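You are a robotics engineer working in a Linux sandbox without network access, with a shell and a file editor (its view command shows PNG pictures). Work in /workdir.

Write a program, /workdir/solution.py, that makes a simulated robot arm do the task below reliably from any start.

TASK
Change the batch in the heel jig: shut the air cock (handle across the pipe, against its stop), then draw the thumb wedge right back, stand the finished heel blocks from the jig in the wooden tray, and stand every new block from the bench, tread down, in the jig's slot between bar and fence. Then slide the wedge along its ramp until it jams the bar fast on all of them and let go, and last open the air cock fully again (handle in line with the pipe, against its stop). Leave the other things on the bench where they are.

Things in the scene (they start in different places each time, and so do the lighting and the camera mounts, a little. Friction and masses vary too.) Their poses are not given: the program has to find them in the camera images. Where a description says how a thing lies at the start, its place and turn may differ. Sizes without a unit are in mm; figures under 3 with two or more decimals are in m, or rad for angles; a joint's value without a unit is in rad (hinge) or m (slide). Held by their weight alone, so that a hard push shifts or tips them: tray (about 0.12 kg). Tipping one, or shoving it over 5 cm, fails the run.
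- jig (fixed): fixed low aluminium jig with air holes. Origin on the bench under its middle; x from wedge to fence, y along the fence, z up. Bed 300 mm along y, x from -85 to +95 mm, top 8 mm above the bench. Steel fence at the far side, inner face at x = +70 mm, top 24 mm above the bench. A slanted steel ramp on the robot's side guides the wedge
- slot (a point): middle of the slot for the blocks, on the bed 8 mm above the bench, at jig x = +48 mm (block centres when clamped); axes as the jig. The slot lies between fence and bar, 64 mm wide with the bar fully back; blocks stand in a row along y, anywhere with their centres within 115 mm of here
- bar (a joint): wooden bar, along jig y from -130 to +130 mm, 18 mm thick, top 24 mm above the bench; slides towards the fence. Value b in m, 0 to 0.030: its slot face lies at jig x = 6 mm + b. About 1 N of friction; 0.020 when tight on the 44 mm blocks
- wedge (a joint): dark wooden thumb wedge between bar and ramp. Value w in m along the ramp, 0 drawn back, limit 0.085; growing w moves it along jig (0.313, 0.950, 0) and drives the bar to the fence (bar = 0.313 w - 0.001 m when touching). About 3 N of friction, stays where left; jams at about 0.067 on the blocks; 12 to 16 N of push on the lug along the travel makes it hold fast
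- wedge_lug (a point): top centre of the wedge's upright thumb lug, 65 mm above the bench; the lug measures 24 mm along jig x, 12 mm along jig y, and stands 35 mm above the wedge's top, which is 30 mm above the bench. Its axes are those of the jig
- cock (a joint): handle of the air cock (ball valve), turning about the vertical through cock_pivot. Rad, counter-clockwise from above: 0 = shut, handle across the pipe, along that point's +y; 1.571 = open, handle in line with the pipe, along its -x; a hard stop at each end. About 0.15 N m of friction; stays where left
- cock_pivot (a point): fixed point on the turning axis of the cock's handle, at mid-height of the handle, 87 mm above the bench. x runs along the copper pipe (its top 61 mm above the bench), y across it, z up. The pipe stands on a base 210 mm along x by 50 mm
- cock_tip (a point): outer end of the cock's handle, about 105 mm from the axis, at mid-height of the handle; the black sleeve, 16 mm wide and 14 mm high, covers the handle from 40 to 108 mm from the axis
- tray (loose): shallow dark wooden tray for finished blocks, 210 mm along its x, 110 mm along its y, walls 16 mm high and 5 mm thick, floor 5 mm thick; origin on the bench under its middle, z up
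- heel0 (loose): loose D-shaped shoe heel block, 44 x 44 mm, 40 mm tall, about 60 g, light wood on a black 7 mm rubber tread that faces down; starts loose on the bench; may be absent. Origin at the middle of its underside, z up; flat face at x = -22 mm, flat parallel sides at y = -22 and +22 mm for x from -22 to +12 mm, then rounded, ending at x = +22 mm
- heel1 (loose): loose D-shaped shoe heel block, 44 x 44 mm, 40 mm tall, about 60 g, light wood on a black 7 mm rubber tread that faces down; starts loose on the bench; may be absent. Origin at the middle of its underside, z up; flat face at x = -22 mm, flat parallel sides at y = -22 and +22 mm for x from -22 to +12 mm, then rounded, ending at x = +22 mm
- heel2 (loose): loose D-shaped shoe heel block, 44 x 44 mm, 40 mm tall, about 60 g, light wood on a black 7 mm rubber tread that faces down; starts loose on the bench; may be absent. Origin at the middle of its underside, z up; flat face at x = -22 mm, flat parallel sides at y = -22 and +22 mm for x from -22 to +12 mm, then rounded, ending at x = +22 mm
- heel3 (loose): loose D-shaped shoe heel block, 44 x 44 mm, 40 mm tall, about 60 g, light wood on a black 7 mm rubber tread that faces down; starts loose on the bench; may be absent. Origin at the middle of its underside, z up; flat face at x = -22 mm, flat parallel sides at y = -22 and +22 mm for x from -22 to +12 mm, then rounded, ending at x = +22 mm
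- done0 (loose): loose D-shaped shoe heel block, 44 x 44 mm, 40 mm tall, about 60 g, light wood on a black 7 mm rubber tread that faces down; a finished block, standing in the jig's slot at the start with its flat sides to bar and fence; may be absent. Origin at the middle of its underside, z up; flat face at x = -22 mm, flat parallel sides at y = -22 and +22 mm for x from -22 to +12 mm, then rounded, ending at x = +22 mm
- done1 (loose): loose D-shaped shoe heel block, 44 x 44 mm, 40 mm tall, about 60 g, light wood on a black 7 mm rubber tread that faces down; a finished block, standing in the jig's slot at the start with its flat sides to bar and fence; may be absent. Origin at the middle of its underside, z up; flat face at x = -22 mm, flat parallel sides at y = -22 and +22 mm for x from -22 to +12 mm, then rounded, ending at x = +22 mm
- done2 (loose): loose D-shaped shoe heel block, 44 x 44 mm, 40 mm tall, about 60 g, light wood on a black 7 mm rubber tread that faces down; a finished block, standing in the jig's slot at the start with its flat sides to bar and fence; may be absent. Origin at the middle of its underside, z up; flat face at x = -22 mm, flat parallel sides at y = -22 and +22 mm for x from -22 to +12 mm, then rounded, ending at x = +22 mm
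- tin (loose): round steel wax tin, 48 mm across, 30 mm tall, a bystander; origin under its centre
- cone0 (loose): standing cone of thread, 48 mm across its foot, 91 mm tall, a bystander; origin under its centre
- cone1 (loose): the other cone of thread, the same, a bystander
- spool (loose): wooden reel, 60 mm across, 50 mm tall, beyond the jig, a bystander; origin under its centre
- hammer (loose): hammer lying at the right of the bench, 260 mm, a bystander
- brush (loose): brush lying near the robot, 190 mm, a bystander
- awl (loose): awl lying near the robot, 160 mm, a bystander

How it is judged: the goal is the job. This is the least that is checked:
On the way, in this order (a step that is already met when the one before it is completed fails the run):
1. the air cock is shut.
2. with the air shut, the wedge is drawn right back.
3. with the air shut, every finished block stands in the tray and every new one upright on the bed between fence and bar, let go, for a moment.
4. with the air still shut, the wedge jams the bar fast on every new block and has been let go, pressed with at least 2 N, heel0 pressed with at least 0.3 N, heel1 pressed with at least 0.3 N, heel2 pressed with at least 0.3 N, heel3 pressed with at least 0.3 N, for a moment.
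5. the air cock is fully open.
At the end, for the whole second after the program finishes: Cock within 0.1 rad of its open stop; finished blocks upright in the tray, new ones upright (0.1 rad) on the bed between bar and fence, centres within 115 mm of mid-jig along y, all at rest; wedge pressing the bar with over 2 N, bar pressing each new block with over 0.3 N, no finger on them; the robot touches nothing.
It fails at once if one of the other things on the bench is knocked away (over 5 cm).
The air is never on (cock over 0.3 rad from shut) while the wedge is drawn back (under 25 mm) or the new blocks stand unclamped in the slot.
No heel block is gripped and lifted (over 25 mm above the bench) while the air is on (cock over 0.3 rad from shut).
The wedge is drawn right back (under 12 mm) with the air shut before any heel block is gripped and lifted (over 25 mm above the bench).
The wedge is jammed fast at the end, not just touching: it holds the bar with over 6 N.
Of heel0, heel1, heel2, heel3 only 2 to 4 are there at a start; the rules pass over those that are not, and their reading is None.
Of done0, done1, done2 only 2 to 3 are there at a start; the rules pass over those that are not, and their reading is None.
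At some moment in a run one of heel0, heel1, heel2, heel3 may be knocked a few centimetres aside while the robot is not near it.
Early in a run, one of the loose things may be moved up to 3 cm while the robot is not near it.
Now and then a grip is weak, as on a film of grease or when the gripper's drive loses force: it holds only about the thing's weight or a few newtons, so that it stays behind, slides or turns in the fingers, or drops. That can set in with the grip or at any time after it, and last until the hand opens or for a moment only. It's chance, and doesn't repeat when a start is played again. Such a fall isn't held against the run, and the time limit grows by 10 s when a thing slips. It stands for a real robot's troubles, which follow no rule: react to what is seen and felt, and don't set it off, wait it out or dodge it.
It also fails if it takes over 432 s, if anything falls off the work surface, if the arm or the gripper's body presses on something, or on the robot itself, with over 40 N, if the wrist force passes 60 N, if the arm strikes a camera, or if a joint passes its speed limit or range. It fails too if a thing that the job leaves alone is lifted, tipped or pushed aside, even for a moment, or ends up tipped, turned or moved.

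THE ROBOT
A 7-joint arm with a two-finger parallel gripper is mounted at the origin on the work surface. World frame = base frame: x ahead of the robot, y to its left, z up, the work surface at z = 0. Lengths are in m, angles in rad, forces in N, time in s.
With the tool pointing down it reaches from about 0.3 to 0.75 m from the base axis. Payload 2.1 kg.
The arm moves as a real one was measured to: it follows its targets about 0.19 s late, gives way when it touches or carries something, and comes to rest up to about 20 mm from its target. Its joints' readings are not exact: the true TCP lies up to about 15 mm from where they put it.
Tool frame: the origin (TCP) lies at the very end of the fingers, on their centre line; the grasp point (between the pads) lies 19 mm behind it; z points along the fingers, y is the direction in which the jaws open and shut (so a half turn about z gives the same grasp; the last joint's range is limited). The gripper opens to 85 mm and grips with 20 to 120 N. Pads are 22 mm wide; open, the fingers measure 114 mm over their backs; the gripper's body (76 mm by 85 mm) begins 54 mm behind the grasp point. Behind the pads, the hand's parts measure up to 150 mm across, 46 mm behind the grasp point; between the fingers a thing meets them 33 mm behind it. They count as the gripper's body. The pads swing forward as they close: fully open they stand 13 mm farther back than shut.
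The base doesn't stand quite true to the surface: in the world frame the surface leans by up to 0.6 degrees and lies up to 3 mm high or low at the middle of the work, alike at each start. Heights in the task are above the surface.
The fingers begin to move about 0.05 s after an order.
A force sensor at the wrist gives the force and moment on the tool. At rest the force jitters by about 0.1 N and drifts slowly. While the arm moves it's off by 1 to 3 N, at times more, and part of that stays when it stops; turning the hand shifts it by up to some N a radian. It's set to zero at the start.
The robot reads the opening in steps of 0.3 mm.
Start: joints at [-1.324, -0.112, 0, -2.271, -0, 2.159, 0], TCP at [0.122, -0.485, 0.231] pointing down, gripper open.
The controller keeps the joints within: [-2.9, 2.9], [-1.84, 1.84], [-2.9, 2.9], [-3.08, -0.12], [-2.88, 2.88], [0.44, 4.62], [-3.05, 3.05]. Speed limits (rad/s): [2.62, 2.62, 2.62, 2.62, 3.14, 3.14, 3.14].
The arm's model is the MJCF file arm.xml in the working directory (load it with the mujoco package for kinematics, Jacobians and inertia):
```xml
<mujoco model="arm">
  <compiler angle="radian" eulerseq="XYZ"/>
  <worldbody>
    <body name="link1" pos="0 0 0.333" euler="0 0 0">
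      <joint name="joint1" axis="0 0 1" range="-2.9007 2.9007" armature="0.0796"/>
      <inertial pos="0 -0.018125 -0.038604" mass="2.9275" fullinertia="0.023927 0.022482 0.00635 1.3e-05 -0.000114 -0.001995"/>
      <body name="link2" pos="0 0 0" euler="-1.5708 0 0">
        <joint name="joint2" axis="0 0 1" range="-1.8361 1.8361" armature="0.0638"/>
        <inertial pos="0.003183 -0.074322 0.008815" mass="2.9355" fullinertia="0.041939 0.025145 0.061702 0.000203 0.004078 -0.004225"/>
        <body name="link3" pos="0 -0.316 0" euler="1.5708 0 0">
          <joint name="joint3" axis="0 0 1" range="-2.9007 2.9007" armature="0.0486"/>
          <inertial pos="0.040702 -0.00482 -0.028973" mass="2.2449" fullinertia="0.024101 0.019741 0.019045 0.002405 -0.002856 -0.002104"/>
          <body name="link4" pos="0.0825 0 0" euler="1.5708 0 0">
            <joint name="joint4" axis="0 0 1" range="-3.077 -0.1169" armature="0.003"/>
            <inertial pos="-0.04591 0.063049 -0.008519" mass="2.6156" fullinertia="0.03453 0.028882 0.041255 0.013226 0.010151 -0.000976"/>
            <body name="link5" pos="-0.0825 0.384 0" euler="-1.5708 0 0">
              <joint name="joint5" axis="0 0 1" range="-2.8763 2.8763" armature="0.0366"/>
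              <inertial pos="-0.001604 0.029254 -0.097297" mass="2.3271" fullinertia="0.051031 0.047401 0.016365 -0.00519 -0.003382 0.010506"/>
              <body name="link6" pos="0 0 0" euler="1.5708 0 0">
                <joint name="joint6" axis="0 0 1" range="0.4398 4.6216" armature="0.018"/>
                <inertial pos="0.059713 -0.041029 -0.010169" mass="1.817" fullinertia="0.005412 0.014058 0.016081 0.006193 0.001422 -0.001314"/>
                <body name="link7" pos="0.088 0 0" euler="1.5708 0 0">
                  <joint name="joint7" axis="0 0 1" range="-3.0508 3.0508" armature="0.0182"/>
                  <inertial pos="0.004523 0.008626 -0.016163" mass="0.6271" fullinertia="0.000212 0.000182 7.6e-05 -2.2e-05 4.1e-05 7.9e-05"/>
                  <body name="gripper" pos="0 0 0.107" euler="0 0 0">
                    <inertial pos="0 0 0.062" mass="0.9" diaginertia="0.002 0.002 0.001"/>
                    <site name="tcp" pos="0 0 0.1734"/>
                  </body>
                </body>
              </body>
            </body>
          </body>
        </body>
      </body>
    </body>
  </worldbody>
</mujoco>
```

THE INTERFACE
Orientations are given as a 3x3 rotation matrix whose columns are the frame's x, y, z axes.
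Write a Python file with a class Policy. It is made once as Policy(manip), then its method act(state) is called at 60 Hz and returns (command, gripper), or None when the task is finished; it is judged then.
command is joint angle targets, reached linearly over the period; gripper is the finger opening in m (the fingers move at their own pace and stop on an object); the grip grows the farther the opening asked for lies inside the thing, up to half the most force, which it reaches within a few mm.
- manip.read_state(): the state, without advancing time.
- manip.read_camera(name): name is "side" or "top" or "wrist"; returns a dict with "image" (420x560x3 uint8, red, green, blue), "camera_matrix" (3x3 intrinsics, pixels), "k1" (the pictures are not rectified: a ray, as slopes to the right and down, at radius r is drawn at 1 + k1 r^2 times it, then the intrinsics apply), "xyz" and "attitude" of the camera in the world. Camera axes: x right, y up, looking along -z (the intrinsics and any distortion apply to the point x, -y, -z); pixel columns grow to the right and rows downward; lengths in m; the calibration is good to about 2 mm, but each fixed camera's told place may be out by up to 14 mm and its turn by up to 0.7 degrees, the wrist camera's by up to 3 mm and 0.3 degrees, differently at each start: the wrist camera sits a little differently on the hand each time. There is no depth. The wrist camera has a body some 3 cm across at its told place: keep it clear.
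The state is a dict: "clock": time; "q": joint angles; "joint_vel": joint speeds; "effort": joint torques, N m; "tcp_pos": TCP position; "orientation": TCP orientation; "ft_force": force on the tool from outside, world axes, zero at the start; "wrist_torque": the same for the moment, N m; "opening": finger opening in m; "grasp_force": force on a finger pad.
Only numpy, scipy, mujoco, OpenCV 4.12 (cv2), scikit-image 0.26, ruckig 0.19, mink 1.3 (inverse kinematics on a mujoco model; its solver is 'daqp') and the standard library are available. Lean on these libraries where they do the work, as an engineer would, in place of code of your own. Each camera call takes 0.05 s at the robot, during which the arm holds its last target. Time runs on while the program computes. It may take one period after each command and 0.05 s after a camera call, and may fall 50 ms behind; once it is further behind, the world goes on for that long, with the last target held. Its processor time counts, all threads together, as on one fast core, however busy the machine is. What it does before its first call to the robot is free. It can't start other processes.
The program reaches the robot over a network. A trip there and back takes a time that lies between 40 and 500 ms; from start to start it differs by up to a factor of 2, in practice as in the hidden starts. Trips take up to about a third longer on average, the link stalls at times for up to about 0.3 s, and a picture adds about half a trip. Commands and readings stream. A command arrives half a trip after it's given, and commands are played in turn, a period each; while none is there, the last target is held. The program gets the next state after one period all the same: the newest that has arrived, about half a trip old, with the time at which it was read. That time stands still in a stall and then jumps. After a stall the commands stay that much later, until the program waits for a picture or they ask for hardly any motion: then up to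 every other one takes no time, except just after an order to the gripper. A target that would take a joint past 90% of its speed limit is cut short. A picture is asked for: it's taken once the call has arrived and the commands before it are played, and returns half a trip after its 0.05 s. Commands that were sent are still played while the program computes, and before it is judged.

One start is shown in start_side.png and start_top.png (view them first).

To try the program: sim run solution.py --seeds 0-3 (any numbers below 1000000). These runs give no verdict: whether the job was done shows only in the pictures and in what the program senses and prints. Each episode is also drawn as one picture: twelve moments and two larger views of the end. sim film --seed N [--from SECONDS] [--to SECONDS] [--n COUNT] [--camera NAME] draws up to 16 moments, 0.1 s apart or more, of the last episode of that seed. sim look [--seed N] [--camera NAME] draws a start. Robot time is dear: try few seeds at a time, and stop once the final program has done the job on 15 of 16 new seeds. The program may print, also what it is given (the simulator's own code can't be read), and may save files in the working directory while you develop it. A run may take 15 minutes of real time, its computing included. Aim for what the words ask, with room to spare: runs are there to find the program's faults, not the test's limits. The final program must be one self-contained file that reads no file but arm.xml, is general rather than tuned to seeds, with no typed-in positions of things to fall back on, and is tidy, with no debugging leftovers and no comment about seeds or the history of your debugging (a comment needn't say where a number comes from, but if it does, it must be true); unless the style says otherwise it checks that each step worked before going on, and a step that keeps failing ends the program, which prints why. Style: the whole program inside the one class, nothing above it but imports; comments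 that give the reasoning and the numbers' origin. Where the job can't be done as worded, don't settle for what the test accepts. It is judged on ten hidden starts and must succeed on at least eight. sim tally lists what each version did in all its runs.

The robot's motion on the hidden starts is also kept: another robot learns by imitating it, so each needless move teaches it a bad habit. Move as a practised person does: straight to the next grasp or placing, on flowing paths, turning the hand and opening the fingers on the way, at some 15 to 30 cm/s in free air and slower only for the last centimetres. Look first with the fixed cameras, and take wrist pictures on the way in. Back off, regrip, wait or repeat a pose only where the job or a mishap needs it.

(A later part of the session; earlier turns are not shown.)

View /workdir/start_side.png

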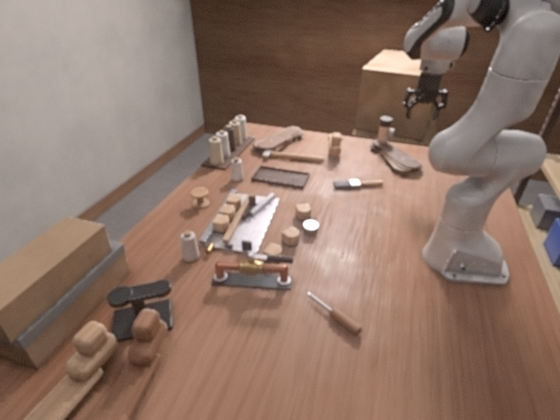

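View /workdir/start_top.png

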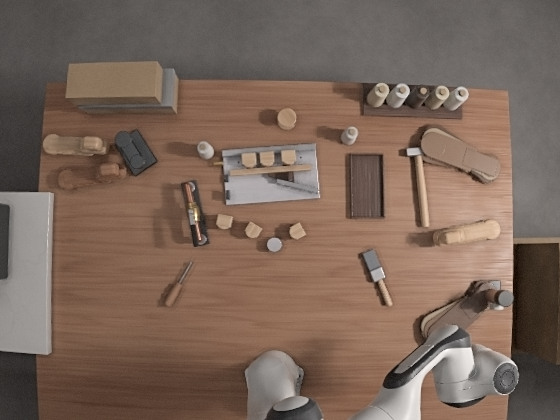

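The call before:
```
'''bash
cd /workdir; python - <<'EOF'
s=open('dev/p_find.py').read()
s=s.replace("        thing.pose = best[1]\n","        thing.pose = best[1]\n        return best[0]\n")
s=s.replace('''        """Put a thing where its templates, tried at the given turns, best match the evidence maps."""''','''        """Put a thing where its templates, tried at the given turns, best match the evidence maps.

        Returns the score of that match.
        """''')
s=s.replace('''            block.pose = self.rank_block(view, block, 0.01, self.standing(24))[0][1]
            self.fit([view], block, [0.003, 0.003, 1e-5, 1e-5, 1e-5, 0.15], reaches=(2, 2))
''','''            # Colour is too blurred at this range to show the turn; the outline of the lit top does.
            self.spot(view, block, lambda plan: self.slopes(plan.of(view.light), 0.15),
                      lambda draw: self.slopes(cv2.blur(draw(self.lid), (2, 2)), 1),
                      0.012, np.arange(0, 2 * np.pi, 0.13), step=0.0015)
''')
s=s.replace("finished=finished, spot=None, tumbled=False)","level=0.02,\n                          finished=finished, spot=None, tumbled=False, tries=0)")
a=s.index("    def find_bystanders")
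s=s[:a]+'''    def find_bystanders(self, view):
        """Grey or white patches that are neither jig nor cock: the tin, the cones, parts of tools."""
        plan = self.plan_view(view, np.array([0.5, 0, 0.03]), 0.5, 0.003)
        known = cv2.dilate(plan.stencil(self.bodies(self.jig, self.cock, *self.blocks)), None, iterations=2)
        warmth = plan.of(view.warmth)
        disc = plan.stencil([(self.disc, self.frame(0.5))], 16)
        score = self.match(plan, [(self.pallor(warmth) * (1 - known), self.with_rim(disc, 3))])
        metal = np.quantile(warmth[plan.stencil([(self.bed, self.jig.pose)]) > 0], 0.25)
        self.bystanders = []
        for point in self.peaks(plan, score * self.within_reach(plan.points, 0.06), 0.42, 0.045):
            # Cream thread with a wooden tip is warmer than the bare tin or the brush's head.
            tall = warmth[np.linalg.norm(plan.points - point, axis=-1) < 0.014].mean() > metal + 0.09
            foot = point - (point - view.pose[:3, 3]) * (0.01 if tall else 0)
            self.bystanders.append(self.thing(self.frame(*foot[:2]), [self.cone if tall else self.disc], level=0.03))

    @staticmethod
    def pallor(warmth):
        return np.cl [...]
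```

View /workdir/m3.png

```text
0 0.51 [-0.19, -0.34, 0.16] DDNNN tCCttCt  0.057 []
1 0.42 [0.17, 0.02, -0.11] DDDNN tCCtCt  0.125 []
2 0.49 [-0.19, -0.2, -0.34] DDNNN tCCttC  0.063 []
3 0.48 [0.01, 0.03, -0.07] DDDNNN tCCCtt  0.08 []
4 0.51 [-0.18, 0.05, -0.22] DDNNNN tCCttt  0.075 []
5 0.46 [-0.09, -0.12, -0.4] DDDNN tCCtCtt  0.084 []
6 0.5 [-0.07, 0.17, -0.23] DDDNNN tCtCtCt  0.032 []
7 0.53 [-0.13, -0.23, 0.0] DDDNNNN tCCttC  0.085 []
8 0.46 [0.07, -0.14, 0.14] DDDNN tCCttt  0.061 []
9 0.5 [0.1, -0.21, 0.22] DDDNNN tCCttt  0.04 []
10 0.53 [-0.17, -0.12, 0.27] DDNNNN tCCttt  0.076 []
11 0.45 [-0.18, -0.01, -0.53] DDNN tCCttC  0.046 []
12 0.48 [-0.14, -0.0, -0.04] DDDNNN tCCttC  0.073 []
13 0.46 [-0.08, 0.0, 0.07] DDNNN tCCCtt  0.088 []
14 0.51 [0.09, -0.23, -0.03] DDNNNN tCCCCt  0.071 []
15 0.5 [-0.18, 0.14, 0.04] DDDNNNN tCCttt  0.081 []
16 0.49 [-0.03, 0.11, 0.43] DDNNNN tCCtCtt  0.097 []
17 0.5 [-0.08, 0.02, -0.09] DDNNNN tCCtCC  0.068 []
18 0.52 [-0.2, 0.09, -0.12] DDNNNN tCCCtt  0.091 []
19 0.42 [-0.18, -0.02, -0.14] DDDNN tCCttC  0.056 []
20 0.46 [-0.01, -0.12, 0.2] DDNNN tCCttC  0.11 []
21 0.51 [-0.13, 0.1, -0.21] DDNNNN tCCtttC  0.05 []
22 0.46 [0.05, -0.21, -0.03] DDDNNN tCttC  0.109 []
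23 0.49 [-0.19, -0.11, -0.03] DDDNNNN tCCttC  0.102 []
24 0.37 [-0.04, -0.09, -0.31] DDDNN tCCtC  0.082 []
25 0.45 [-0.02, 0.22, 0.39] DDDNNNN tCCttC  0.042 []
26 0.41 [0.02, -0.11, -0.21] DDDNNN tCCttt  0.052 []
27 0.43 [-0.1, -0.2, -0.3] DDDNNN tCCttt  0.111 []
28 0.42 [0.13, -0.22, 0.1] DDDNNN tCCttC  0.086 []
29 0.46 [-0.08, -0.03, -0.02] DDDNNNN tCCtttt  0.036 []
30 0.43 [0.05, 0.09, -0.12] DDNNN tCCttCC  0.087 []
31 0.39 [-0.03, 0.21, 0.0] DDNN tCCCtt  0.124 []
32 0.48 [-0.06, 0.04, 0.02] DDDNNNN tCCttC  0.098 []
33 0.47 [-0.12, -0.27, 0.16] DDNNNN tCttCCt  0.082 []
34 0.39 [0.02, 0.07, 0.33] DDDNN tCCttt  0.087 []
35 0.39 [0.16, -0.16, 0.2] DDDNN tCCtCCC  0.075 []
36 0.46 [-0.07, -0.1, 0.19] DDNNNN tCCttC  0.085 []
37 0.41 [0.08, 0.1, -0.19] DDNNN tCCttttt  0.063 []
38 0.45 [0.02, -0.24, -0.15] DDNNNN tCCttCt  0.084 []
39 0.37 [-0.07, 0.09, -0.35] DDDNN tCCtttt  0.078 []
40 0.45 [-0.17, -0.19, -0.12] DDNNNN tCttCCt  0.114 []
41 0.37 [0.1, 0.17, 0.0] DDNN tCCttt  0.112 []
42 0.38 [-0.2, 0.12, -0.1] DDDNN tCCttC  0.101 []
43 0.39 [0.09, 0.19, -0.38] DDNN tCCttC  0.082 []
44 0.42 [0.2, -0.02, 0.12] DDDNNN tCCttC  0.062 []
45 0.39 [0.1, 0.16, 0.16] DDNN tCCtttt  0.132 []
46 0.46 [0.03, 0.05, 0.03] DDNNNN tCCttCt  0.072 []
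47 0.37 [-0.13, 0.18, 0.17] DDDNN tCttCt  0.101 []
```

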